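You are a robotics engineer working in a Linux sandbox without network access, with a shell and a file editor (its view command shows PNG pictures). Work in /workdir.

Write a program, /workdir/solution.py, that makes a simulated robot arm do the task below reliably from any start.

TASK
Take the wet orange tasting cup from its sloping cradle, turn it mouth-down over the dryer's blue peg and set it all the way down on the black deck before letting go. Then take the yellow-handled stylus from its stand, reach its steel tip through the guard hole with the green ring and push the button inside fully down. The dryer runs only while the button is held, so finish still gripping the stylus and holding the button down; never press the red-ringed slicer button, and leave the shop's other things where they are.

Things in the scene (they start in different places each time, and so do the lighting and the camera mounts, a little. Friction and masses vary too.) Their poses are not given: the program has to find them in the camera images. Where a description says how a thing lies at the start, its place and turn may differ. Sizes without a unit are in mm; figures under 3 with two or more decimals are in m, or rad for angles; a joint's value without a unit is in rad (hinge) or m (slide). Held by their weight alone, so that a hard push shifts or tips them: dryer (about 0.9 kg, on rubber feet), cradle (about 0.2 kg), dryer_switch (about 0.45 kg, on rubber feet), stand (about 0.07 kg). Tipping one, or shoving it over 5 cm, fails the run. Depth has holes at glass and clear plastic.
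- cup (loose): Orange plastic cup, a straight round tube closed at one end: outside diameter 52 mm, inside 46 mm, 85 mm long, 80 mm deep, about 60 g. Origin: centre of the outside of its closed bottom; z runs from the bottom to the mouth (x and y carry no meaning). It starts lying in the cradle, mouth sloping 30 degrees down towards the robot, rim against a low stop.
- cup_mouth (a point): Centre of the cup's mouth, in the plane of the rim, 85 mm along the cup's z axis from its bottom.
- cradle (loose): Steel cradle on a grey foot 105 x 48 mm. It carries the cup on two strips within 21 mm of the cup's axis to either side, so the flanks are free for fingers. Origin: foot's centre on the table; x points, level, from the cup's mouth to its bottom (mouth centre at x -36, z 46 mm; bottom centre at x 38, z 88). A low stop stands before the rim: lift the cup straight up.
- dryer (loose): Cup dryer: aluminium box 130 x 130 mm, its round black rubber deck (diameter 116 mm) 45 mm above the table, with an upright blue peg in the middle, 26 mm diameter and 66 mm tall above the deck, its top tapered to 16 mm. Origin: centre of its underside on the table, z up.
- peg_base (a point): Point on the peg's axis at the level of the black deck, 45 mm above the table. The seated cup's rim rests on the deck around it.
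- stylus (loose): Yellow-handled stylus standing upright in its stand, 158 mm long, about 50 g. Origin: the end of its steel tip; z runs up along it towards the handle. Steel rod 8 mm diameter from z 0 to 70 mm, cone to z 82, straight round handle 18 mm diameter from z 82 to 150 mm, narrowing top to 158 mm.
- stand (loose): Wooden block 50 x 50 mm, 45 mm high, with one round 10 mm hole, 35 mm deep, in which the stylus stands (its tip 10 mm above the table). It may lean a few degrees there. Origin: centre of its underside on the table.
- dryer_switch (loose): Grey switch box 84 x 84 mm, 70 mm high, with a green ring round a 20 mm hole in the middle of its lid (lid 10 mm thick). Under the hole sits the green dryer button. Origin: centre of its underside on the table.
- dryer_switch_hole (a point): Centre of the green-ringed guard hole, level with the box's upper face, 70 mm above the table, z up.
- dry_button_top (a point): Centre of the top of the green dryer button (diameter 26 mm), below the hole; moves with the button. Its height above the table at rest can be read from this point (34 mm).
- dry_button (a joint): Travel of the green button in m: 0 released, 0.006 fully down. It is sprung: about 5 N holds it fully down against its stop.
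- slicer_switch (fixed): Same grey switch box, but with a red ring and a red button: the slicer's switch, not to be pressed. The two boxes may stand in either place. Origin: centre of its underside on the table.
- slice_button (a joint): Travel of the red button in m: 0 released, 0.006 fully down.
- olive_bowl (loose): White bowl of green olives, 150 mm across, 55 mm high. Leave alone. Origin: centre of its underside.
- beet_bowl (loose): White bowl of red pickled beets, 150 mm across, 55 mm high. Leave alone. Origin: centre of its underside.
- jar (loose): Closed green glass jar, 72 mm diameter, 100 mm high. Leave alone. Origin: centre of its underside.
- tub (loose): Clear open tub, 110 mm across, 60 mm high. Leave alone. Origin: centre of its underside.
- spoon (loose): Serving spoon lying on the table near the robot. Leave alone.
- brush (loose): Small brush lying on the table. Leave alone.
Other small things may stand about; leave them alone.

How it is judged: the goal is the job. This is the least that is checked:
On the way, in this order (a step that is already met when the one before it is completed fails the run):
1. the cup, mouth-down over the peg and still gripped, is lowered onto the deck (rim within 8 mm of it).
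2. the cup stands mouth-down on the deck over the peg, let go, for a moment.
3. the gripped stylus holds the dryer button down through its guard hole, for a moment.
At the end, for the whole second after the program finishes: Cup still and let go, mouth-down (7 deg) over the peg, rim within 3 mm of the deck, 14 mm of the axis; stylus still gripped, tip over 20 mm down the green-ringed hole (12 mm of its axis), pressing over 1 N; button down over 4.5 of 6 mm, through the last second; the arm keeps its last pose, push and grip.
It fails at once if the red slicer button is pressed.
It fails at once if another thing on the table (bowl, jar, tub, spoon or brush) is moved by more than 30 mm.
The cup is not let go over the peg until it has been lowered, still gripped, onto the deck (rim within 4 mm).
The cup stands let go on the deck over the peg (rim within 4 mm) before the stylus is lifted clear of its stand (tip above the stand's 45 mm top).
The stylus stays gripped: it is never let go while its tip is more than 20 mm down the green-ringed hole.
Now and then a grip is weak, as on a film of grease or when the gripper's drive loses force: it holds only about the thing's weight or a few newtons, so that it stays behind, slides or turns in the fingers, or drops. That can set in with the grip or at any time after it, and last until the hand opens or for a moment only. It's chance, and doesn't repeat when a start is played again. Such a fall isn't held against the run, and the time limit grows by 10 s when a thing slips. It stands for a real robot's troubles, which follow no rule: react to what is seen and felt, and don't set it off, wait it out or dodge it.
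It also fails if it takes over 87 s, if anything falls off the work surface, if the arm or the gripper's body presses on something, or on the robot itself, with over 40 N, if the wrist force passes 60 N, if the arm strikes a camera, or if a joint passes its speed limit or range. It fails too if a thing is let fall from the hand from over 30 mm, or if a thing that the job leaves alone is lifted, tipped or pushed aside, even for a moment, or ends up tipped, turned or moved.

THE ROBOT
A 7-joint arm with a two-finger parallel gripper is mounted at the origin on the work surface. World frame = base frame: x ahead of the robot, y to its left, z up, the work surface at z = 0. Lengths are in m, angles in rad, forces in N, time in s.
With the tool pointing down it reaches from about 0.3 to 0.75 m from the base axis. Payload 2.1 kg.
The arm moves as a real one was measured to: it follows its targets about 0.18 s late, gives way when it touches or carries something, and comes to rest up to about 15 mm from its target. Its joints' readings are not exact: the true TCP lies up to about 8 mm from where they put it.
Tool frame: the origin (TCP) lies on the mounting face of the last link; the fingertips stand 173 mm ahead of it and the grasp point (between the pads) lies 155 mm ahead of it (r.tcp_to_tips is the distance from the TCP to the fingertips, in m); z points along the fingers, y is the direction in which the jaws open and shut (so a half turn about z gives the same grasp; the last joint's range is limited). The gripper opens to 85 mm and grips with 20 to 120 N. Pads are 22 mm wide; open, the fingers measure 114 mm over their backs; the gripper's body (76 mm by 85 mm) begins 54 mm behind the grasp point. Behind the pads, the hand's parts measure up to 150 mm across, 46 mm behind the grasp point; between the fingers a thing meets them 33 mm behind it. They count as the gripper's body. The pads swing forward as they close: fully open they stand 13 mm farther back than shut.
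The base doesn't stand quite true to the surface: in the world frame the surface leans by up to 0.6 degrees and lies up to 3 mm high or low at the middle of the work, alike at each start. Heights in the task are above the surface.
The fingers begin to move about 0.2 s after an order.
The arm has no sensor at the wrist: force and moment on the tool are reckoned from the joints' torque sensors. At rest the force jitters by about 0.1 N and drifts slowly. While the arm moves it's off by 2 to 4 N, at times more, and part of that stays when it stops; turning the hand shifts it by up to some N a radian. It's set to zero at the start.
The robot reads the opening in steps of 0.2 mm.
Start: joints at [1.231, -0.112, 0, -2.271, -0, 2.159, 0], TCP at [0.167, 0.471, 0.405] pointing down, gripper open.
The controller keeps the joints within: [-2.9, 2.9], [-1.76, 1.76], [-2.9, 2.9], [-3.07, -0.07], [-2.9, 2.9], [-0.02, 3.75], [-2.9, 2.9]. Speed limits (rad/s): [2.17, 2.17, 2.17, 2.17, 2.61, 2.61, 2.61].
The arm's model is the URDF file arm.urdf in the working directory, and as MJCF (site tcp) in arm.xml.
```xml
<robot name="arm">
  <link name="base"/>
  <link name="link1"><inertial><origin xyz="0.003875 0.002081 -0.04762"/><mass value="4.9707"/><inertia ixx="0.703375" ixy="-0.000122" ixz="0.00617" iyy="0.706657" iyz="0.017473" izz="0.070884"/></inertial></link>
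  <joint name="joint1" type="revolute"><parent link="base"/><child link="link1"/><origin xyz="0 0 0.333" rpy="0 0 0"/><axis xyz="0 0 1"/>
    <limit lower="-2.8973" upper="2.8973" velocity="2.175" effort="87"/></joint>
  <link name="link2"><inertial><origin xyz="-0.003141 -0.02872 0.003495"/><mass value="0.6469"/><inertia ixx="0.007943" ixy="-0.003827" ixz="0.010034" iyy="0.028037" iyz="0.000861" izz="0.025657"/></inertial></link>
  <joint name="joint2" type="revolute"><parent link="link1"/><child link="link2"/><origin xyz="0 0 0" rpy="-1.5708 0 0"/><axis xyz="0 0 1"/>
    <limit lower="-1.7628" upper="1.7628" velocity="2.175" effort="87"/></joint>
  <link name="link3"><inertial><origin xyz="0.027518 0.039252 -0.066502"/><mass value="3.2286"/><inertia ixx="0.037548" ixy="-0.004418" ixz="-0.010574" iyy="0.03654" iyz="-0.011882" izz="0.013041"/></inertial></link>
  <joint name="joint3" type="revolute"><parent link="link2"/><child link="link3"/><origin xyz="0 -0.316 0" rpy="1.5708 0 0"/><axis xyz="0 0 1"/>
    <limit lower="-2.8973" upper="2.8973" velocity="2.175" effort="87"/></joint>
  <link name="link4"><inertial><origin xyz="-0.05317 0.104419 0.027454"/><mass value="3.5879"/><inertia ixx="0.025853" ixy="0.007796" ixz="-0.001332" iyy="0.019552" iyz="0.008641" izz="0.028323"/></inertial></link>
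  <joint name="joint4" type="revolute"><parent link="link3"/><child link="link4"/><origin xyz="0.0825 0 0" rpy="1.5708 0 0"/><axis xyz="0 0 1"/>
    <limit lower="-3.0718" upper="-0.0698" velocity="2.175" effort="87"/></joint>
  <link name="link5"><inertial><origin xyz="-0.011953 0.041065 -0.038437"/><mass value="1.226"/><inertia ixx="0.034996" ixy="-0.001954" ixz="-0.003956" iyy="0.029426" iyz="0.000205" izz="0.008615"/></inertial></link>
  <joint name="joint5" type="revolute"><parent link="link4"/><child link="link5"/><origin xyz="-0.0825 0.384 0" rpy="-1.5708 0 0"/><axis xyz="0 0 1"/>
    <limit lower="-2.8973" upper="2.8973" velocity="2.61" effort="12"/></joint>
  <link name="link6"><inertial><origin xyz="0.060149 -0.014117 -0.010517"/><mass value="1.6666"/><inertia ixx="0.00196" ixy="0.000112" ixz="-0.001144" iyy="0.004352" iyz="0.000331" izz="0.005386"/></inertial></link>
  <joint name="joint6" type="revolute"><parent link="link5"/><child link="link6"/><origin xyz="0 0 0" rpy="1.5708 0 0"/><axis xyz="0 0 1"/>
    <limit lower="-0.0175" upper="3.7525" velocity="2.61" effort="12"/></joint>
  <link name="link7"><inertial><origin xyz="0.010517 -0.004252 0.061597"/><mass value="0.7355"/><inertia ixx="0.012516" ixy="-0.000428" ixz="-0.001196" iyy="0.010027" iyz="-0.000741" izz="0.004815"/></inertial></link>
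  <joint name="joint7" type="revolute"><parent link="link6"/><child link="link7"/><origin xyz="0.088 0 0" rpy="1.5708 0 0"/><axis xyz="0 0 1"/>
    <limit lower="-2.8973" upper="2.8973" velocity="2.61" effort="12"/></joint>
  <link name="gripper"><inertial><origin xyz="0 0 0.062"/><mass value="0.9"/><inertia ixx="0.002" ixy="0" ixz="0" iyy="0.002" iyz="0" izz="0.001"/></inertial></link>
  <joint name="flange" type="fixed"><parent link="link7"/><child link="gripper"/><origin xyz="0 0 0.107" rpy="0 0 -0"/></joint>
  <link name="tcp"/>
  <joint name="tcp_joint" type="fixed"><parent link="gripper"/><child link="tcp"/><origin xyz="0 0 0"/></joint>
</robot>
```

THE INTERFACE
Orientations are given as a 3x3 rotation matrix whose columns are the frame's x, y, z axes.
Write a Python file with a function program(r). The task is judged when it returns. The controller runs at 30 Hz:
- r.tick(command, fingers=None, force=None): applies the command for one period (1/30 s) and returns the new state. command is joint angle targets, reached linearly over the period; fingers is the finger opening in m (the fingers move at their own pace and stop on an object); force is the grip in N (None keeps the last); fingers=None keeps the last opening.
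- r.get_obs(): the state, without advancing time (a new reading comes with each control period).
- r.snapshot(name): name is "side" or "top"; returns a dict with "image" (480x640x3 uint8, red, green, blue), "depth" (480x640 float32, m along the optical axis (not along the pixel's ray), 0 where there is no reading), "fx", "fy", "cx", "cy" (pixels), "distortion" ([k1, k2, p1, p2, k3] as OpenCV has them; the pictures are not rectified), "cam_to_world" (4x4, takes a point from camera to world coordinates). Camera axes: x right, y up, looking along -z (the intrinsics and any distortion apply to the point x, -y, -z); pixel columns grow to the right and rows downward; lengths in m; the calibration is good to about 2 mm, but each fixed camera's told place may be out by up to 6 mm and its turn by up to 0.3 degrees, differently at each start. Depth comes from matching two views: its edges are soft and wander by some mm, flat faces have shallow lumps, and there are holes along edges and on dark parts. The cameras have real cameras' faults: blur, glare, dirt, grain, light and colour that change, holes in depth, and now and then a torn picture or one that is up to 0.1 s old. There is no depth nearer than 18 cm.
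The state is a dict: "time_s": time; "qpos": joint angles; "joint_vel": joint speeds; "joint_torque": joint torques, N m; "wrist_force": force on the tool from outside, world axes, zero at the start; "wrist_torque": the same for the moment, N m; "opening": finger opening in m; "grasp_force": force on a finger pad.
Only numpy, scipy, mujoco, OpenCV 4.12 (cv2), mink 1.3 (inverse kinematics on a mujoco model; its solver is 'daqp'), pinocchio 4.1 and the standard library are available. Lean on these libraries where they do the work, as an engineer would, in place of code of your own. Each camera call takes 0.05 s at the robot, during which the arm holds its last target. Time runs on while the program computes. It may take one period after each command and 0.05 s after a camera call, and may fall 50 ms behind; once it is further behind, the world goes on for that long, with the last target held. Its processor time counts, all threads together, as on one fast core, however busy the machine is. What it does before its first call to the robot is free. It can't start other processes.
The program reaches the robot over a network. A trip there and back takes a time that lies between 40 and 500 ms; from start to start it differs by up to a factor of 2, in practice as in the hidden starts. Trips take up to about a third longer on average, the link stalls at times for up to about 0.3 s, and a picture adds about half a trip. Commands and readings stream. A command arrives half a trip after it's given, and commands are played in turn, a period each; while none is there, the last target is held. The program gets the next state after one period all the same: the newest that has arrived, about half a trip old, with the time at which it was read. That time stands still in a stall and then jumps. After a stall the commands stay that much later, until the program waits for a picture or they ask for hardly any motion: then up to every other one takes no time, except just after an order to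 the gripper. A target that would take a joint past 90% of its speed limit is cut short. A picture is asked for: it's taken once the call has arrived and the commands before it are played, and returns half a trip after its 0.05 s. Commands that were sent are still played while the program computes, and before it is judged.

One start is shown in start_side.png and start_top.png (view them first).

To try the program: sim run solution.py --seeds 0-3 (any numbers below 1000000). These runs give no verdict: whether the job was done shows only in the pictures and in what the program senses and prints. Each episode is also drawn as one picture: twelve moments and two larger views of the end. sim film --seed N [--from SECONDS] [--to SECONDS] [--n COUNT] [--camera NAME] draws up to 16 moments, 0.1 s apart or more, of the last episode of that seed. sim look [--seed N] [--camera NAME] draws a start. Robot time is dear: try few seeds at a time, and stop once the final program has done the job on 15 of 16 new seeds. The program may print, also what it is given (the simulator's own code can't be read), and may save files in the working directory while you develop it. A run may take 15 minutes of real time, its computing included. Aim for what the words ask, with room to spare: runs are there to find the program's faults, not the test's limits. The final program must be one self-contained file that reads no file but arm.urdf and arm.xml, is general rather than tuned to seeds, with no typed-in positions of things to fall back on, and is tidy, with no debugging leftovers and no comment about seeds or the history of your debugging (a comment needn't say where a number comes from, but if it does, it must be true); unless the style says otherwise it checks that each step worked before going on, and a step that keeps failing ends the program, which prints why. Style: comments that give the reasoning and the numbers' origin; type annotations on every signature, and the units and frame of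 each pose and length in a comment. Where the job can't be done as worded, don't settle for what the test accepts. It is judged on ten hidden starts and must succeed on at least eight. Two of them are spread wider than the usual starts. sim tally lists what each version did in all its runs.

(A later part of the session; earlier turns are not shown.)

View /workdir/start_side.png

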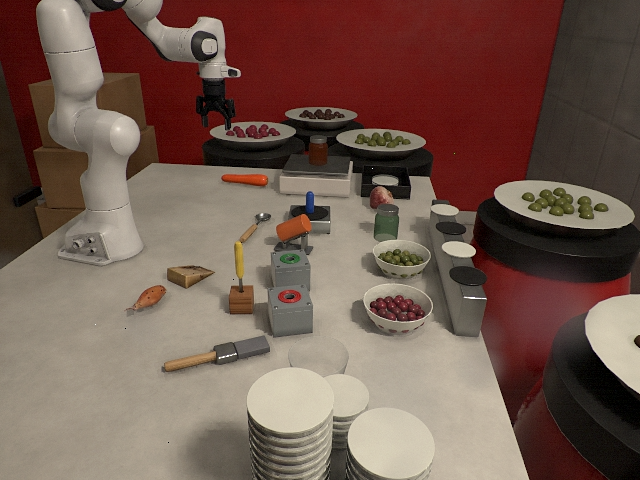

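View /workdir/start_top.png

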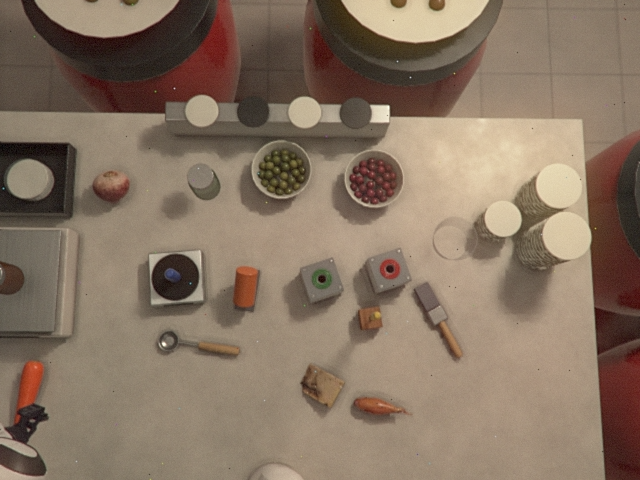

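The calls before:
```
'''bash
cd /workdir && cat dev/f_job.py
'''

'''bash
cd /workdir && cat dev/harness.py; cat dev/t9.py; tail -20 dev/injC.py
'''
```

```text
# --------------------------------------------------------------------------------------- job

TRIES = 6  # per step
STAND_OFF = 0.065  # m back along the fingers from a grasp: the fingertips are then clear of the thing
FINGER_ROOM = 0.033  # m that the fingers open wider than a thing: all there is for the cup
LIFT = 0.075  # m: takes a thing off its seat, or the fingers off a thing, with 30 mm to spare
HOVER = 0.012  # m between a carried thing and the peg's top or the lid, while it is being lined up
PRESS = 11.0  # N: the button needs 5, and the arm's springs give up 4 if the stylus slides 6 mm


class Regrip(StepFailed):
    """The thing cannot be put in place the way it is held."""


@dataclass(frozen=True)
class Grasp:
    """A grasp that the arm can make."""
    cost: float
    hand: Array  # the hand's pose
    stand_off: Array  # rad: the posture from which the hand goes in
    width: float  # m, of the thing there
    opening: float  # m, of the fingers on the way in


class Job:
    """The task from start to end."""

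    def __init__(self, robot: Any) -> None:
        kinematics = Kinematics()
        self.robot = robot
        shots: dict[str, list[dict[str, Any]]] = {"top": [], "side": []}
        clock = []
        for name in ["top", "side"] * 3:
            shots[name].append(robot.snapshot(name))
            clock.append(robot.get_obs()["time_s"])
        self.scene = survey(shots)
        # A picture takes a little over one trip on the link, which is how late readings are too.
        self.arm = Arm(robot, kinematics, pose_of([0, 0, 0], self.scene.lean), float(np.median(np.diff(clock))))
        self.park = self.arm.q.copy()  # rad: here the arm hides nothing
        self.views = self.scene.views  # the latest pictures with the work in sight

        # At the start nothing else of either colour stands as high: the wooden stand is 45 mm
        # high, the olives about 60. What else has the colour is noted, to be ignored later.
        self.poses: dict[str, Array] = {}  # where each thing last rested
        self.lookalikes: dict[str, cKDTree] = {}
        for thing, floor in ((CUP, STAND_HEIGHT + 0.01), (STYLUS, 0.085)):
            points = self.coloured(thing, self.views)
            pose = self.poses[thing.name] = locate(thing, self.views, between(points, floor, 0.18))
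            tinged = between(self.coloured(thing, self.views, 0.7), 0.006, 0.21)  # the light will change
            self.lookalikes[thing.name] = cKDTree(tinged[surface_gap(thing, pose, tinged) > 0.012])
        self.clutter = self.find_clutter()  # points (m, table frame) on everything but cup and stylus
        # The cup hides its cradle, which reaches no higher than the cup's lower half does now.
        self.cradle = between(hull_points(CUP, self.poses[CUP.name]), 0.0, 0.08)
        self.in_hand = np.eye(4)  # pose of the carried thing in the HAND frame
        self.taken = np.eye(4)  # the hand's pose when it was gripped
        self.opening = OPEN  # m: how far the fingers had room to open there

    # ------------------------------------------------------------------------------- looking

    def look(self, names: Sequence[str] = ("top", "side")) -> list[View]:
        """Fresh views from the named cameras, with the arm at rest."""
        shots = [self.robot.snapshot(name) for name in names]
        self.arm.state = self.robot.get_obs()
        boxes = hand_boxes(self.arm.state["opening"])
        return [View(self.scene.cameras[name], [shot], self.arm.hand, boxes) for name, shot in zip(names, shots)]

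    @staticmethod
    def coloured(thing: Thing, views: Sequence[View], share: float = 1.0) -> Array:
        """The points (m, table frame) that have the thing's colour, to this share of its purity."""
        return np.vstack([view.coloured(thing.parts[0].colour, share * thing.purity) for view in views])

    def find_clutter(self) -> Array:
        """Points (m, table frame) on top of everything but the cup and the stylus, seen from above."""
        top = self.views[0]
        mask = np.zeros(top.depth.shape, np.uint8)
        for thing in (CUP, STYLUS):
            pixels = top.camera.project(hull_points(thing, self.poses[thing.name]))
            cv2.fillConvexPoly(mask, cv2.convexHull(pixels.round().astype(np.int32)), 1)
        mask = cv2.dilate(mask, np.ones((9, 9), np.uint8))  # depth smears over 4 pixels
        # The median quiets the table's noise enough to show things 7 mm high, such as the spoon.
        # What is higher than 0.21 m is the parked arm.
        raised = (cv2.medianBlur(top.points[..., 2].copy(), 5) > 0.007) | (top.points[..., 2] > 0.02)
        points = top.points[::2, ::2][(raised & (mask == 0))[::2, ::2]].astype(float)
        return between(points[(points[:, 0] > 0.2) & (np.hypot(points[:, 0], points[:, 1]) < 0.95)], 0.0, 0.21)

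    def obstacles(self, near: Array, but: Thing | None) -> Array:
        """Points (m, table frame) on all things but one, within 0.3 m of a point seen from above."""
        points = np.vstack([self.clutter] + [hull_points(t, self.poses[t.name]) for t in (CUP, STYLUS) if t is not but])
        if but is not CUP:
            points = np.vstack([points, self.cradle])
        return points[np.linalg.norm(points[:, :2] - near[:2], axis=1) < 0.3]

    def unmoved(self, thing: Thing, views: Sequence[View]) -> bool:
        """Whether the views show a thing where it last rested, to within their noise."""
        last = self.poses[thing.name]
        fit = fit_outline(views, thing.parts, last, last @ pose_of(thing.middle), [0.002] * 3 + [0.03, 0.03, 0], NARROW)
        return fit.share > CLEAR and fit.hits >= 25 and differs(thing, fit.pose, last) < 0.0025

    def find_again(self, thing: Thing) -> None:
        """Park the empty hand and find where a thing has got to, once it has stopped rolling."""
        self.travel(self.way(self.park, None), None)
        self.arm.settle()
        for _ in range(6):
            self.views = self.look()
            points = between(self.coloured(thing, self.views), 0.006, 0.21)
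            points = points[self.lookalikes[thing.name].query(points)[0] > 0.008]
            if thing is STYLUS:  # the cup's highlights are yellowish
                points = points[surface_gap(CUP, self.poses[CUP.name], points) > 0.01]
            last = self.poses[thing.name]
            self.poses[thing.name] = locate(thing, self.views, points, [last])
            if differs(thing, self.poses[thing.name], last) < 0.003:
                self.clutter = self.find_clutter()
                return
        raise StepFailed(f"the {thing.name} does not come to rest")

    def measure_held(self, thing: Thing) -> Array:
        """Measure the thing in the resting hand, note its place there and return its pose."""
        for _ in range(3):
            upright = self.arm.hand[2, 2] < -0.95  # then the wrist is in the top camera's way
            views = self.look(("side",) if upright else ("top", "side"))
            self.require_grip(thing)
            fit = locate_held(thing, views, self.arm.hand, self.arm.hand @ self.in_hand)
            if fit.share > CLEAR and fit.hits >= 12:
                if thing is CUP and end_is_open(views, fit.pose) > 0.4:
                    fit.pose = reversed_pose(CUP, fit.pose)
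                self.in_hand = np.linalg.solve(self.arm.hand, fit.pose)
                break
        else:
            # Glare or dirt. The fingers still feel it, and every descent stops on contact and is
            # checked by the height at which it stopped.
            print(f"The {thing.name} cannot be made out in the hand; going by touch.")
        return self.arm.hand @ self.in_hand

    def calibrate(self, near: Array) -> None:
        """Show the shut fingertips to both cameras close to a point (m, table frame), and shift the
        base's pose so that the joint readings put them where they are seen."""
        arm = self.arm
        arm.fingers, arm.grip_force = 0.0, GENTLE
        for q in self.showing_postures(near):
            if not (way := self.way(q, None)):
                continue
            self.travel(way, None)
            arm.settle()
            for _ in range(3):
                views = [View(camera, [self.robot.snapshot(name)]) for name, camera in self.scene.cameras.items()]
                hand = arm.hand
                fit = fit_outline(views, [TIPS], hand, pose_of(hand[:3, 3]), [0.01] * 3 + [0] * 3, WIDE)
                each = [fit_outline([v], [TIPS], fit.pose, fit.pose, [1e-4] * 3 + [0] * 3, (2,)) for v in views]
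                if any(f.share < CLEAR or f.hits < 10 for f in each):
                    break
                shift = (fit.pose - hand)[:3, 3]
                arm.base = shifted(arm.base, shift)
                if np.linalg.norm(shift) < 0.002:  # anything larger has to be borne out by another look
                    return
        raise StepFailed("the fingertips cannot be made out")

    def showing_postures(self, near: Array) -> Iterator[Array]:
        """Up to five postures (rad) with the fingertips near a point (m, table frame), clear of
        everything, and in sight of both cameras against a light ground."""
        steps = np.arange(-0.18, 0.181, 0.03)
        spots = np.array([[near[0] + x, near[1] + y, z] for x in steps for y in steps for z in (0.13, 0.17, 0.21)])
        spots = spots[np.abs(np.hypot(spots[:, 0], spots[:, 1]) - 0.5) < 0.12]
        costs = 3 * np.linalg.norm(spots - near, axis=1)
        window = np.ones((25, 25), np.uint8)  # pixels: the tips, and their error before calibration
        for view in self.views:
            pixels = view.camera.project(spots)
            darkest = -sample(cv2.dilate(view.signal("dark"), window), pixels)
            hidden = sample(cv2.erode(view.nearest, window), pixels) < view.camera.local(spots)[:, 2] + 0.03
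            costs += 4 * np.maximum(0.6 - darkest, 0) + 10 * hidden
        obstacles, boxes = self.obstacles(near, None), hand_boxes(0.0) + [WRIST]
        used: list[Array] = []
        for spot in spots[np.argsort(costs)]:
            if any(np.linalg.norm(spot - u) < 0.05 for u in used):
                continue
            # Leaning 35 degrees takes the wrist out of the top camera's way.
            hands = [pose_of(spot, turn(yaw * UP) @ turn([0, np.radians(145), 0])) @ flip
                     for yaw in np.radians(np.arange(-90, 91, 30)) for flip in (np.eye(4), HALF_TURN)]
            options = [(blindness(h, self.scene.cameras) + effort(q, self.arm.q), q) for h in hands
                       if clearance(h, boxes, obstacles) > 0.035 and (q := self.arm.posture(h)) is not None]
            if options:
                yield min(options, key=first)[1]
                used.append(spot)
                if len(used) == 5:
                    return

    # -------------------------------------------------------------------------------- moving

    def require_grip(self, thing: Thing) -> None:
        """Fail the step if the fingers have shut on nothing."""
        if not self.arm.holding:
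            raise StepFailed(f"the {thing.name} has slipped out of the fingers")

    def arch(self, start: Array, end: Array, carried: Thing | None) -> CubicSpline | None:
        """The lowest arch between two postures (rad) that clears everything, or None."""
        arm = self.arm
        boxes = hand_boxes(arm.state["opening"]) + [WRIST]
        if carried is None:  # the fingers move on the way
            boxes += hand_boxes(arm.fingers)[:4]

        def gap(q: Array) -> float:
            hand = arm.at(q)
            obstacles = self.obstacles(hand[:3, 3], carried)
            least = min(clearance(hand, boxes, obstacles), lowest(hand, boxes))
            if carried is not None:
                least = min(least, clearance(hand @ self.in_hand, [carried.box], obstacles))
            return least

        # 30 mm is wanted, tapering at 1 in 4 towards each end to whatever there is there.
        shares = np.linspace(0, 1, 13)[1:-1]
        ends = np.array([arm.at(start)[:3, 3], arm.at(end)[:3, 3]]) * [1, 1, 0]
        taper = np.linalg.norm(ends[1] - ends[0]) / 4
        wanted = np.minimum(0.03, np.minimum(gap(start) + taper * shares, gap(end) + taper * (1 - shares)) - 0.003)
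        # Seen from above the way bows round the base, as a chord would fold the arm; further out if need be.
        middle = np.linalg.norm(ends.mean(axis=0))
        bow = np.linalg.norm(ends, axis=1).mean() - middle
        for rise, out in product((0.0, 0.03, 0.06, 0.1, 0.15), (bow, bow + 0.06)):
            try:
                path = arm.kinematics.path(start, end, rise * UP + out * ends.mean(axis=0) / middle)
            except StepFailed:
                continue
            if all(gap(path(share)) >= least for share, least in zip(shares, wanted)):
                return path
        return None

    def way(self, q: Array, carried: Thing | None) -> list[CubicSpline]:
        """Paths that lead to joint angles (rad): one arch, or, from a tight spot, first 0.1 m straight
        up. Empty if there is no way."""
        arm = self.arm
        if (path := self.arch(arm.q, q, carried)) is not None:
            return [path]
        try:
            high = arm.nearby(shifted(arm.at(arm.q), 0.1 * UP), arm.q)
            rise = arm.kinematics.path(arm.q, high)
        except StepFailed:
            return []
        return [] if (path := self.arch(high, q, carried)) is None else [rise, path]

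    def travel(self, way: Sequence[CubicSpline], carried: Thing | None) -> None:
        """Run along a planned way; gently with a load, and stopping if it falls."""
        if not way:
            raise StepFailed("there is no clear way for the arm")
        for path in way:
            if carried is None:
                self.arm.follow(path, 0.3)
            else:
                self.arm.follow(path, 0.2, lambda: not self.arm.holding)
                self.require_grip(carried)

    def hand_for(self, origin: Array, axis: Array = UP, like: Array | None = None) -> Array:
        """The hand pose that puts the carried thing's origin at a point (m, table frame) and its axis
        along a direction, turned least from the hand pose `like`, or else from the present one."""
        held = (self.arm.hand if like is None else like) @ self.in_hand
        return pose_of(origin, swing(held[:3, 2], axis) @ held[:3, :3]) @ np.linalg.inv(self.in_hand)

    def lower(self, hand: Array, speed: float, limit: float) -> bool:
        """Go down to a hand pose and rest. False if the force rose by `limit` (N) on the way or the
        hand stayed over 3 mm short, that is, if it met something."""
        arm = self.arm
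        arm.q = arm.state["qpos"].copy()
        before, gripping = arm.lift_force, arm.holding
        arrived = arm.move(hand, speed, lambda: arm.lift_force - before > limit or arm.holding != gripping)
        arm.settle()
        return arrived and arm.hand[2, 3] - hand[2, 3] < 0.003

    def let_go(self) -> None:
< truncated lines 266-295 >
...reak
        return best

    def pick(self, thing: Thing) -> None:
        """Grip a thing where it rests, lift it clear and see that it came along."""
        arm, pose = self.arm, self.poses[thing.name]
        for grasp in self.best_grasps(thing, pose, 4):
            arm.fingers = self.opening = grasp.opening
            arm.grip_force = GENTLE
            if way := self.way(grasp.stand_off, None):
                break
        else:
            raise StepFailed(f"the {thing.name} lies where the hand cannot grip it")
        self.travel(way, None)
        arm.settle()
        before = arm.lift_force
        if not arm.move(grasp.hand, 0.08, lambda: arm.lift_force - before > 8):
            raise StepFailed(f"the hand met something on its way to the {thing.name}")
        arm.trim(grasp.hand)
        arm.set_fingers(0.0, thing.grip_force)
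        if abs((width := arm.state["opening"]) - grasp.width) > 0.004:  # the pads give up to 2 mm
            self.let_go()
            raise StepFailed(f"the fingers shut to {1000 * width:.0f} mm, which is not the {thing.name}'s width")

        # The jaws have centred it across the hand's y, and squared it up about the point they hold.
        self.taken = arm.hand
        loose = np.linalg.solve(self.taken, pose)
        pivot = np.linalg.inv(loose)[2, 3] * UP
        square = swing(loose[:3, 2], loose[:3, 2] * [1, 0, 1]) @ loose[:3, :3]
        self.in_hand = pose_of(apply(loose, pivot) * [1, 0, 1], square) @ pose_of(-pivot)
        rest = self.taken @ self.in_hand

        # Straight up; but along its own axis if it stands in a hole or over the peg.
        lift = LIFT * UP
        if rest[2, 2] > 0.7:
            lift = rest[:3, 2] / rest[2, 2] * max(LIFT, LID_HEIGHT + HOVER - rest[2, 3])
        arm.push(apply(rest, thing.middle), -thing.weight)
        arm.q = arm.state["qpos"].copy()
        # If the pads lose their force with the thing hardly off its seat, or it is seen to have slid,
        # it is better put back and gripped afresh than lost in mid-air.
        firm = arm.move(shifted(self.taken, lift), 0.06, lambda: arm.weak and arm.hand[2, 3] < self.taken[2, 3] + 0.005)
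        arm.settle()
        expected = arm.hand @ self.in_hand
        if differs(thing, self.measure_held(thing), expected) > 0.008 or not firm:
            self.put_back(thing, rest, lift)

    def put_back(self, thing: Thing, rest: Array, lift: Array) -> None:
        """Undo a lift (m, table frame) from the pose `rest`, let go and fail the step. If the thing does
        not get there, lift it again and carry on with it."""
        arm = self.arm
        down = self.hand_for(rest[:3, 3], rest[:3, 2])
        # Line it up at its present height; within 10 mm of its seat, the seat still guides it.
        if (height := arm.hand[2, 3] - down[2, 3]) > 0.01:
            arm.correct(shifted(down, lift * height / lift[2]))
        self.lower(down, 0.05, 5.0)
        if arm.hand[2, 3] - down[2, 3] < 0.008 or not arm.holding:
            self.let_go()
            raise StepFailed(f"the grip on the {thing.name} gave way, so it was put back")
        arm.move(shifted(down, lift), 0.06)
        arm.settle()
        self.measure_held(thing)

    def lay_down(self, thing: Thing) -> None:
        """Lay the carried thing flat on an open bit of table, turned so that it can be gripped well."""
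        arm = self.arm
        for spot in self.open_spots(thing):
            obstacles, options = self.obstacles(spot, thing), []
            for heading in np.arange(12) * np.pi / 6:
                axis = np.array([np.cos(heading), np.sin(heading), 0.0])
                rest = pose_of(spot + thing.radius * UP - thing.stretch[1] / 2 * axis, swing(UP, axis))
                # Of the two hand poses with level jaws, the one from above.
                likes = [pose_of(spot, Rotation.align_vectors([axis, y], [self.in_hand[:3, 2], [0, 1, 0]])[0].as_matrix())
                         for y in (np.cross(UP, axis), np.cross(axis, UP))]
                hand = self.hand_for(rest[:3, 3], axis, min(likes, key=lambda like: like[2, 2]))
                hand = shifted(hand, max(SKIM - lowest(hand, hand_boxes(arm.state["opening"])), 0) * UP)
                gap = min(clearance(rest, [thing.box], obstacles),
                          clearance(hand, hand_boxes(self.opening) + [WRIST], obstacles))
                if gap > 0.012 and arm.posture(hand) is not None and (q := arm.posture(shifted(hand, LIFT * UP))) is not None:
                    options += [(effort(q, arm.q) + crowding(gap) + grasp.cost, q, hand, rest)
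                                for grasp in self.best_grasps(thing, rest, 1) if grasp.cost < MAKESHIFT]
            for _, q, hand, rest in sorted(options, key=first)[:2]:
                if way := self.way(q, thing):
                    self.travel(way, thing)
                    arm.settle()
                    self.lower(hand, 0.07, 5.0)
                    if arm.hand[2, 3] - hand[2, 3] > 0.015:
                        raise StepFailed(f"the {thing.name} met something on its way down to the table")
                    self.poses[thing.name] = rest
                    self.let_go()
                    return
        raise StepFailed(f"there is no room to lay the {thing.name} down")

    def open_spots(self, thing: Thing) -> Iterator[Array]:
        """Up to six points (m, table frame) on the table in easy reach, the roomiest and nearest first."""
        spots = np.array([[radius * np.cos(a), radius * np.sin(a), 0.0]
                          for radius in np.arange(0.44, 0.63, 0.02) for a in np.arange(-1.0, 1.0, 0.04)])
        # Where depth is missing there may be glass or clear plastic.
        top = self.views[0]
        blind = cv2.dilate(cv2.erode((top.depth == 0).astype(np.uint8), np.ones((2, 2), np.uint8)), np.ones((41, 41), np.uint8))
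        spots = spots[sample(blind, top.camera.project(spots)) == 0]
        others = [hull_points(t, self.poses[t.name]) for t in (CUP, STYLUS) if t is not thing]
        room = cKDTree(np.vstack([self.clutter, *others])[:, :2]).query(spots[:, :2])[0]
        costs = 0.05 * np.linalg.norm(spots - self.arm.hand[:3, 3], axis=1) - np.minimum(room, 0.1)
        for _ in range(min(6, len(spots))):
            spot = spots[costs.argmin()]
            costs[np.linalg.norm(spots - spot, axis=1) < 0.05] = np.inf
            yield spot

    def require_upper_grip(self, thing: Thing) -> None:
        """Ask for a new grip unless the fingers hold the thing's upper part and point down along it."""
        if self.in_hand[2, 2] > 0.1 or np.linalg.inv(self.in_hand)[2, 3] < thing.upper_part:
            raise Regrip(f"the {thing.name} is held by the wrong end")

    def line_up(self, thing: Thing, point: Array, drop: float) -> None:
        """Bring the carried thing upright with its origin at a point (m, table frame), in a posture
        from which it can go down by `drop` (m), and correct until the cameras see it there."""
        arm = self.arm
        self.require_upper_grip(thing)
        obstacles, boxes = self.obstacles(point, thing), hand_boxes(2 * thing.radius) + [WRIST]
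        options = []
        for yaw in np.arange(24) * np.pi / 12:
            hand = nudged(self.hand_for(point), pose_of(point), np.r_[0, 0, 0, 0, 0, yaw])
            down = shifted(hand, -drop * UP)
            if (q := arm.posture(hand)) is not None and arm.posture(down) is not None:
                cost = blindness(hand, self.scene.cameras) + effort(q, arm.q) + crowding(clearance(down, boxes, obstacles))
                options.append((cost, q))
        ways = (self.way(q, thing) for cost, q in sorted(options, key=first)[:4] if cost < np.inf)
        if not (way := next(filter(None, ways), [])):
            raise Regrip(f"the arm cannot bring the {thing.name} upright over its target as it is held")
        self.travel(way, thing)
        arm.push(apply(arm.at(arm.q) @ self.in_hand, thing.middle), -thing.weight)
        arm.settle()

        for _ in range(4):
            expected = arm.hand @ self.in_hand
            seen = self.measure_held(thing)
            self.require_upper_grip(thing)
            # It must be in place, and be where the last look left it: else it is still slipping.
            steady = np.linalg.norm((seen - expected)[:3, 3]) < 0.003
            if steady and np.linalg.norm((seen[:3, 3] - point)[:2]) < 0.002 and angle_between(seen[:3, 2], UP) < 0.035:
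                return
            arm.correct(self.hand_for(point))
        raise StepFailed(f"the {thing.name} will not stay lined up")

    def seat_cup(self) -> None:
        """Lower the carried cup over the peg onto the deck, and let go once it is seen and felt there."""
        arm, peg = self.arm, self.scene.peg
        self.line_up(CUP, peg + (PEG_HEIGHT + HOVER) * UP, PEG_HEIGHT + HOVER)
        self.lower(self.hand_for(peg + 0.003 * UP), 0.06, 7.0)
        self.require_grip(CUP)
        if (arm.hand @ self.in_hand)[2, 3] > DECK_HEIGHT + 0.03:
            raise StepFailed("the cup caught on the peg")
        # Ask for 6 mm more than there is room for, which rests it on the deck with about 3 N.
        if self.lower(self.hand_for(peg - 0.006 * UP), 0.03, 7.0):
            self.lower(shifted(arm.hand, -0.008 * UP), 0.03, 7.0)  # nothing felt: it sits higher in the hand
        seen = self.measure_held(CUP)
        # Leaning up to 8 degrees on one edge of its rim, it will still drop flat.
        if not on_deck(seen, peg, 0.0035, np.radians(8)):
            raise StepFailed("the cup is not down on the deck")
        arm.q = arm.state["qpos"].copy()  # stop pressing, or the hand would jump as the fingers open
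        self.poses[CUP.name] = seen
        self.let_go()
        arm.settle()
        for _ in range(2):
            self.views = self.look()
            guess = pose_of(seen[:3, 3])
            fit = fit_outline(self.views, CUP.parts, guess, guess, [0.005] * 3 + [0.05, 0.05, 0], NARROW)
            if fit.share > CLEAR and on_deck(fit.pose, peg, 0.003, np.radians(5)):
                self.poses[CUP.name] = fit.pose
                return
        raise StepFailed("the cup is not standing on the deck")

    def press_button(self) -> None:
        """Put the carried stylus through the green hole, and keep the button pushed to its stop."""
        arm, hole = self.arm, self.scene.hole
        depth = LID_HEIGHT - BUTTON_HEIGHT  # m from the lid to the button at rest
        self.line_up(STYLUS, hole + HOVER * UP, HOVER + depth + BUTTON_TRAVEL)
        # Through the lid, to 8 mm over the button. Should the tip land on the ring, try around it.
        for aside in ([0, 0], [0, 0.005], [0, -0.005], [0.005, 0], [-0.005, 0]):
            aim = hole + [*aside, 0]
            if any(aside):
                arm.correct(self.hand_for((arm.hand @ self.in_hand)[:3, 3] * [1, 1, 0] + (LID_HEIGHT + 0.005) * UP))
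                arm.correct(self.hand_for(aim + 0.005 * UP))
            self.lower(self.hand_for(aim - (depth - 0.008) * UP), 0.04, 7.0)
            if self.measure_held(STYLUS)[2, 3] < LID_HEIGHT - 0.008:
                break
        else:
            raise StepFailed("the stylus does not go into the hole")

        free = arm.lift_force
        for attempt in range(TRIES):
            # Send the tip to the button's stop. If the stylus has slid in the fingers, this follows it up.
            tip = (arm.hand @ self.in_hand)[:3, 3]
            arm.q = arm.state["qpos"].copy()
            arm.move(shifted(arm.hand, (BUTTON_HEIGHT - BUTTON_TRAVEL - tip[2]) * UP), 0.03)
            if attempt == 0:
                for force in np.linspace(0, PRESS, 12)[1:]:
                    arm.push(tip, force)
                    arm.tick()
            arm.wait(arm.delay)
            arm.wait_until_steady("qpos", 4e-4, 1.5)
            # Down means seen nearer to the stop than to the button's rest, and felt well over its 5 N.
            seen = self.measure_held(STYLUS)
            if seen[2, 3] < BUTTON_HEIGHT - BUTTON_TRAVEL / 2 and arm.lift_force - free > 8:
                return
        raise StepFailed("the button does not stay down")

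    def back_off(self, thing: Thing) -> None:
        """After a failed step: stop pushing, rise clear, and find the thing if it is not in the hand."""
        arm = self.arm
        arm.wrench = np.zeros(6)
        arm.settle()
        arm.q = arm.state["qpos"].copy()
        # Up until what is held, or the fingertips, would pass over the peg.
        low = (arm.hand @ self.in_hand)[2, 3] if arm.holding else arm.hand[2, 3] - 0.08
        arm.move(shifted(arm.hand, max(DECK_HEIGHT + PEG_HEIGHT + HOVER - low, 0.0) * UP), 0.1)
        arm.settle()
        if not arm.holding and not self.unmoved(thing, self.look()):
            self.find_again(thing)

    def deliver(self, thing: Thing, finish: Callable[[], None]) -> None:
        """Pick a thing up and do its step, starting over from wherever it is if anything fails."""
        self.calibrate(self.poses[thing.name][:3, 3])
        failure: StepFailed | None = None
        for attempt in range(TRIES):
            try:
                if isinstance(failure, Regrip):
                    self.lay_down(thing)
                if failure is not None:
                    self.back_off(thing)
                elif thing is STYLUS and not self.unmoved(thing, self.views):
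                    self.find_again(thing)  # a falling cup has knocked it since the survey
                if not self.arm.holding:
                    self.pick(thing)
                finish()
                return
            except StepFailed as reason:
                failure = reason
                print(f"Try {attempt + 1} with the {thing.name} failed: {reason}.")
        raise StepFailed(f"the step with the {thing.name} failed {TRIES} times, last because {failure}")


def differs(thing: Thing, a: Array, b: Array) -> float:
    """The larger of the distances (m) between the ends of the thing's coloured cylinder at two poses."""
    ends = np.outer(thing.stretch, UP)
    return float(np.linalg.norm(apply(a, ends) - apply(b, ends), axis=1).max())


def on_deck(cup: Array, peg: Array, height: float, lean: float) -> bool:
    """Whether a cup at this pose is over the peg (m, table frame), leans less than `lean` (rad),
    and has the lowest point of its rim within `height` (m) of the deck."""
    tilt = angle_between(cup[:3, 2], UP)
    return bool(np.linalg.norm((cup[:3, 3] - peg)[:2]) < 0.012 and tilt < lean
                and abs(cup[2, 3] - CUP.radius * np.sin(tilt) - peg[2]) < height)


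def program(r: Any) -> None:
    """Do the task with the robot r; if a step keeps failing, stop and say why."""
    try:
        job = Job(r)
        job.deliver(CUP, job.seat_cup)
        print("The cup stands on the deck.")
        job.deliver(STYLUS, job.press_button)
        print("The dryer's button is held down.")
    except StepFailed as reason:
        print(f"Stopped: {reason}.")
```

```text


# ---- development harness: logs and saves pictures
import pickle as _pk, os as _os, time as _time
np.set_printoptions(precision=1, suppress=True, linewidth=200)
_S = {}
def _t(): return f"[{_S['r'].last['time_s']:5.1f}]"
def _desc(p): return f"{p[:3,3]*1e3} ax{np.degrees(np.arcsin(np.clip(p[:3,2],-1,1)))}"
class _R:
    def __init__(s, r): s.r=r; s.log=[]; s.shots=[]; s.last={'time_s':0}; s.fits=[]; s.hook=None
    def get_obs(s): s.last=s.r.get_obs(); return s.last
    def tick(s,c,f=None,force=None):
        if s.hook: f,force=s.hook(s,f,force)
        s.last=s.r.tick(c,f,force); s.log.append((np.array(c),s.last,f)); return s.last
    def snapshot(s,n):
        x=s.r.snapshot(n); s.shots.append((n,s.last,x)); return x
def _wrap(cls,name,after=None,before=None):
    f=getattr(cls,name)
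    def g(self,*a,**k):
        if before: before(self,*a)
        o=f(self,*a,**k)
        if after: after(self,o,*a)
        return o
    setattr(cls,name,g)
_lh=locate_held
def locate_held(thing,views,hand,expected):
    f=_lh(thing,views,hand,expected); o=_S['r'].last
    print(_t(),' held',thing.name,_desc(f.pose),'vs exp',(f.pose-expected)[:3,3]*1e3,f'{np.degrees(angle_between(f.pose[:3,2],expected[:3,2])):.1f}deg',f.hits,f'{f.share:.2f} open {o["opening"]*1e3:.1f} gf {o["grasp_force"]:.0f} F',o['wrist_force'])
    _S['r'].fits.append((len(_S['r'].shots),len(views),thing.name,hand,expected,f.pose,o)); return f
_lo=locate
def locate(thing,views,points,likely=()):
    p=_lo(thing,views,points,likely); print(_t(),' locate',thing.name,_desc(p)); _S['r'].fits.append((len(_S['r'].shots),2,thing.name,None,None,p,_S['r'].last)); return p
_wrap(Job,'__init__',lambda j,o,*a:(_S.__setitem__('job',j),print(_t(),'peg',j.scene.peg*1e3,'hole',j.scene.hole*1e3,'delay %.2f'%j.arm.delay)))
_wrap(Job,'calibrate',lambda j,o,*a:print(_t(),'calib',j.arm.base[:3,3]*1e3,'at',_desc(j.arm.hand)))
_wrap(Job,'lower',lambda j,o,h,*a:print(_t(),' lower',o,(j.arm.hand-h)[:3,3]*1e3,'F',j.arm.state['wrist_force']))
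_wrap(Arm,'trim',lambda s,o,h:print(_t(),' trim',(s.hand-h)[:3,3]*1e3,_desc(h),'q',np.round(s.q,2).tolist()))
_wrap(Arm,'correct',lambda s,o,h:print(_t(),' correct',(s.hand-h)[:3,3]*1e3))
_wrap(Arm,'set_fingers',lambda s,o,*a:print(_t(),' fingers %.1f gf %.0f'%(s.state['opening']*1e3,s.state['grasp_force']),'F',s.state['wrist_force']))
_program=program
def program(r):
    R=_S['r']=_R(r); R.hook=globals().get('HOOK')
    try: _program(R)
    finally:
        print(_t(),'end F',R.last['wrist_force'])
        key=f"{R.shots[0][2]['cam_to_world'][0,3]:.5f}"; print('key',key)
        _S['out']=(key,R)
        sh=[(n,o,dict(x,depth=(x['depth']*1e4).astype(np.uint16))) for n,o,x in R.shots[:40]]
        _pk.dump((sh,R.log,R.fits),open(f'/workdir/data/run_{key}.pkl','wb'))
def _phase(name):
    def f(j,*a): _S['phase']=name+(a[0].name if a and isinstance(a[0],Thing) else ''); _S['n']=0
    return f
for _n in ('line_up','lower','back_off','pick','lay_down'): _wrap(Job,_n,before=_phase(_n))
_wrap(Arm,'push',before=lambda s,p,f:(_S.update(phase='press',n=0) if f>5 and _S['phase']!='press' else _S.update(phase='lift',n=0) if f<0 and _S['phase'].startswith('pick') else None))
def inject(*events):
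    events=[list(e) for e in events]
    def hook(R,f,force):
        _S['n']=_S.get('n',0)+1; w=R.last.get('opening',0); who='cup' if w>.04 else 'stylus'
        if events:
            th,ph,n,dur,extra=events[0][:5]
            if len(events[0])==5 and f==0 and w>.01 and who==th and _S.get('phase','').startswith(ph) and _S['n']>=n:
                events[0]+=[dur,w+extra]; print(_t(),'INJECT',events[0])
            if len(events[0])>5:
                events[0][5]-=1; f=events[0][6]
                if events[0][5]<=0: events.pop(0)
        return f,force
    return hook
import sys,copy,collections; sys.path.insert(0,'dev')
from fake import *
rng=np.random.default_rng(int(sys.argv[2]) if len(sys.argv)>2 else 0); mode=sys.argv[1]
def block(c,h,w): g=np.arange(-w,w+.001,.006); return np.array([[c[0]+x,c[1]+y,h] for x in g for y in g])
def why(th):
    ob=j.obstacles(j.poses[th.name][:3,3],th)
    print('   ',[(round(c*20+ (45 if th is CUP else 0)),j.arm.posture(h) is not None,round(1e3*clearance(h,hand_boxes(2*th.radius+.014)+[WRIST],ob))) for h,c in grasps(th,j.poses[th.name])])
cpu=[0]; r,j=make(1); j.unmoved=lambda *a:True; j.look=lambda *a:[]; base=copy.copy(j.__dict__); C=collections.Counter(); Ts=[]
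for n in range(120):
    r.q=j.park.copy(); r.t=0; r.o=.085; r.vmax=0; j.arm.state=r.get_obs(); j.arm.q=j.park.copy(); j.arm.fingers=.085
    while 1:
        peg=np.array([rng.uniform(.42,.69),rng.uniform(.18,.38),.045]); hole=np.array([rng.uniform(.45,.68),rng.uniform(-.38,-.07),.07])
        cup=np.array([rng.uniform(.38,.62),rng.uniform(-.07,.11),.046]); st=np.array([rng.uniform(.33,.55),rng.uniform(-.27,-.04),.01]); a=rng.uniform(-.6,.6)
        ax=np.array([np.cos(a)*.866,np.sin(a)*.866,.5]); cc=cup+.042*ax
        if mode=='drop':
            a=rng.uniform(-np.pi,np.pi); ax=np.array([np.cos(a),np.sin(a),0]); cc=np.array([rng.uniform(.4,.65),rng.uniform(0,.3),.026]); cup=cc-.042*ax
            if n%4==0: ax=np.array([1e-3,0,-1]); cup=cc*[1,1,0]+.085*UP
        d=lambda a,b:np.linalg.norm((a-b)[:2])
        if d(cc,st)>.1 and d(cc,hole)>.13 and d(st,hole)>.095 and d(cc,peg)>.15: break
    j.scene.peg,j.scene.hole=peg,hole; j.poses={'cup':pose_of(cup,swing(UP,ax)),'stylus':pose_of(st)}
    j.cradle=between(hull_points(CUP,j.poses['cup']),0,.08)
    j.clutter=np.vstack([block(peg,.045,.07),block(peg,.111,.012),block(hole,.07,.045)]+([block(st,.045,.025)]))
    try:
      for th,pt,drop in ((CUP,peg+.078*UP,.078),(STYLUS,hole+.012*UP,.054)):
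        r.w=0; j.arm.fingers=0; w='show'
        for q in j.showing_postures(j.poses[th.name][:3,3]):
            try: j.travel(j.way(q,None),None); break
            except StepFailed: C['skip']+=1
        else: raise StepFailed('none')
        if mode=='drop':
            w='park'; j.arm.move(shifted(j.arm.hand,max(.203-j.arm.hand[2,3],0)*UP)); j.travel(j.way(j.park,None),None)
            if th is STYLUS:
                while 1:
                    a=rng.uniform(-np.pi,np.pi); ax=np.array([np.cos(a),np.sin(a),0]); c=np.array([rng.uniform(.38,.62),rng.uniform(-.35,-.05),.009])
                    if min(d(c+s*ax,o)-k for s in(-.11,-.05,0,.04) for o,k in((hole,.07),(st,.045)))>0: break
                j.poses['stylus']=pose_of(c-.11*ax,swing(UP,ax))
        w='pick'; r.w=(j.best_grasps(th,j.poses[th.name],1)+[Grasp(0,0,0,0,0)])[0].width; j.pick(th); w='line'
        try: j.line_up(th,pt,drop)
        except Regrip:
            w='lay'; C['regrip'+th.name]+=1; t0=time.process_time(); j.lay_down(th); cpu.append(time.process_time()-t0); j.back_off(th); w='pick2'; r.w=2*th.radius; j.pick(th); w='line2'; j.line_up(th,pt,drop)
        w='lower'
        j.lower(j.hand_for(pt-drop*UP),.06,7)
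        if th is CUP: j.poses['cup']=j.arm.hand@j.in_hand; j.let_go()
      C['ok']+=1; Ts.append((r.t,r.vmax))
    except StepFailed as e: C[w+th.name]+=1; print(w,th.name,e,'peg',peg,'hole',hole,'st',st,j.poses[th.name][:3,3],j.poses[th.name][:3,2])
print(max(cpu),C,np.percentile(Ts,[50,100],axis=0))
    events=[list(e) for e in events]
    def hook(R,f,force):
        _S['n']=_S.get('n',0)+1; w=R.last.get('opening',0); who='cup' if w>.04 else 'stylus'
        if events:
            th,ph,n,dur,extra=events[0][:5]
            if len(events[0])==5 and f==0 and w>.01 and who==th and _S.get('phase','').startswith(ph) and _S['n']>=n:
                events[0]+=[dur,w+extra]; print(_t(),'INJECT',events[0])
            if len(events[0])>5:
                events[0][5]-=1; f=events[0][6]
                if events[0][5]<=0: events.pop(0)
        return f,force
    return hook
HOOK=inject(('cup','line_up',35,12,.008))
_lo2=locate
def locate(thing,views,points,likely=()):
    p=_lo2(thing,views,points,likely)
    if thing is CUP and abs(p[2,2])<.1 and not _S.get('flipped'):
        print('FLIP'); return reversed_pose(thing,p)
    return p
_wrap(Job,'put_back',before=lambda *a:_S.update(flipped=1))
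```

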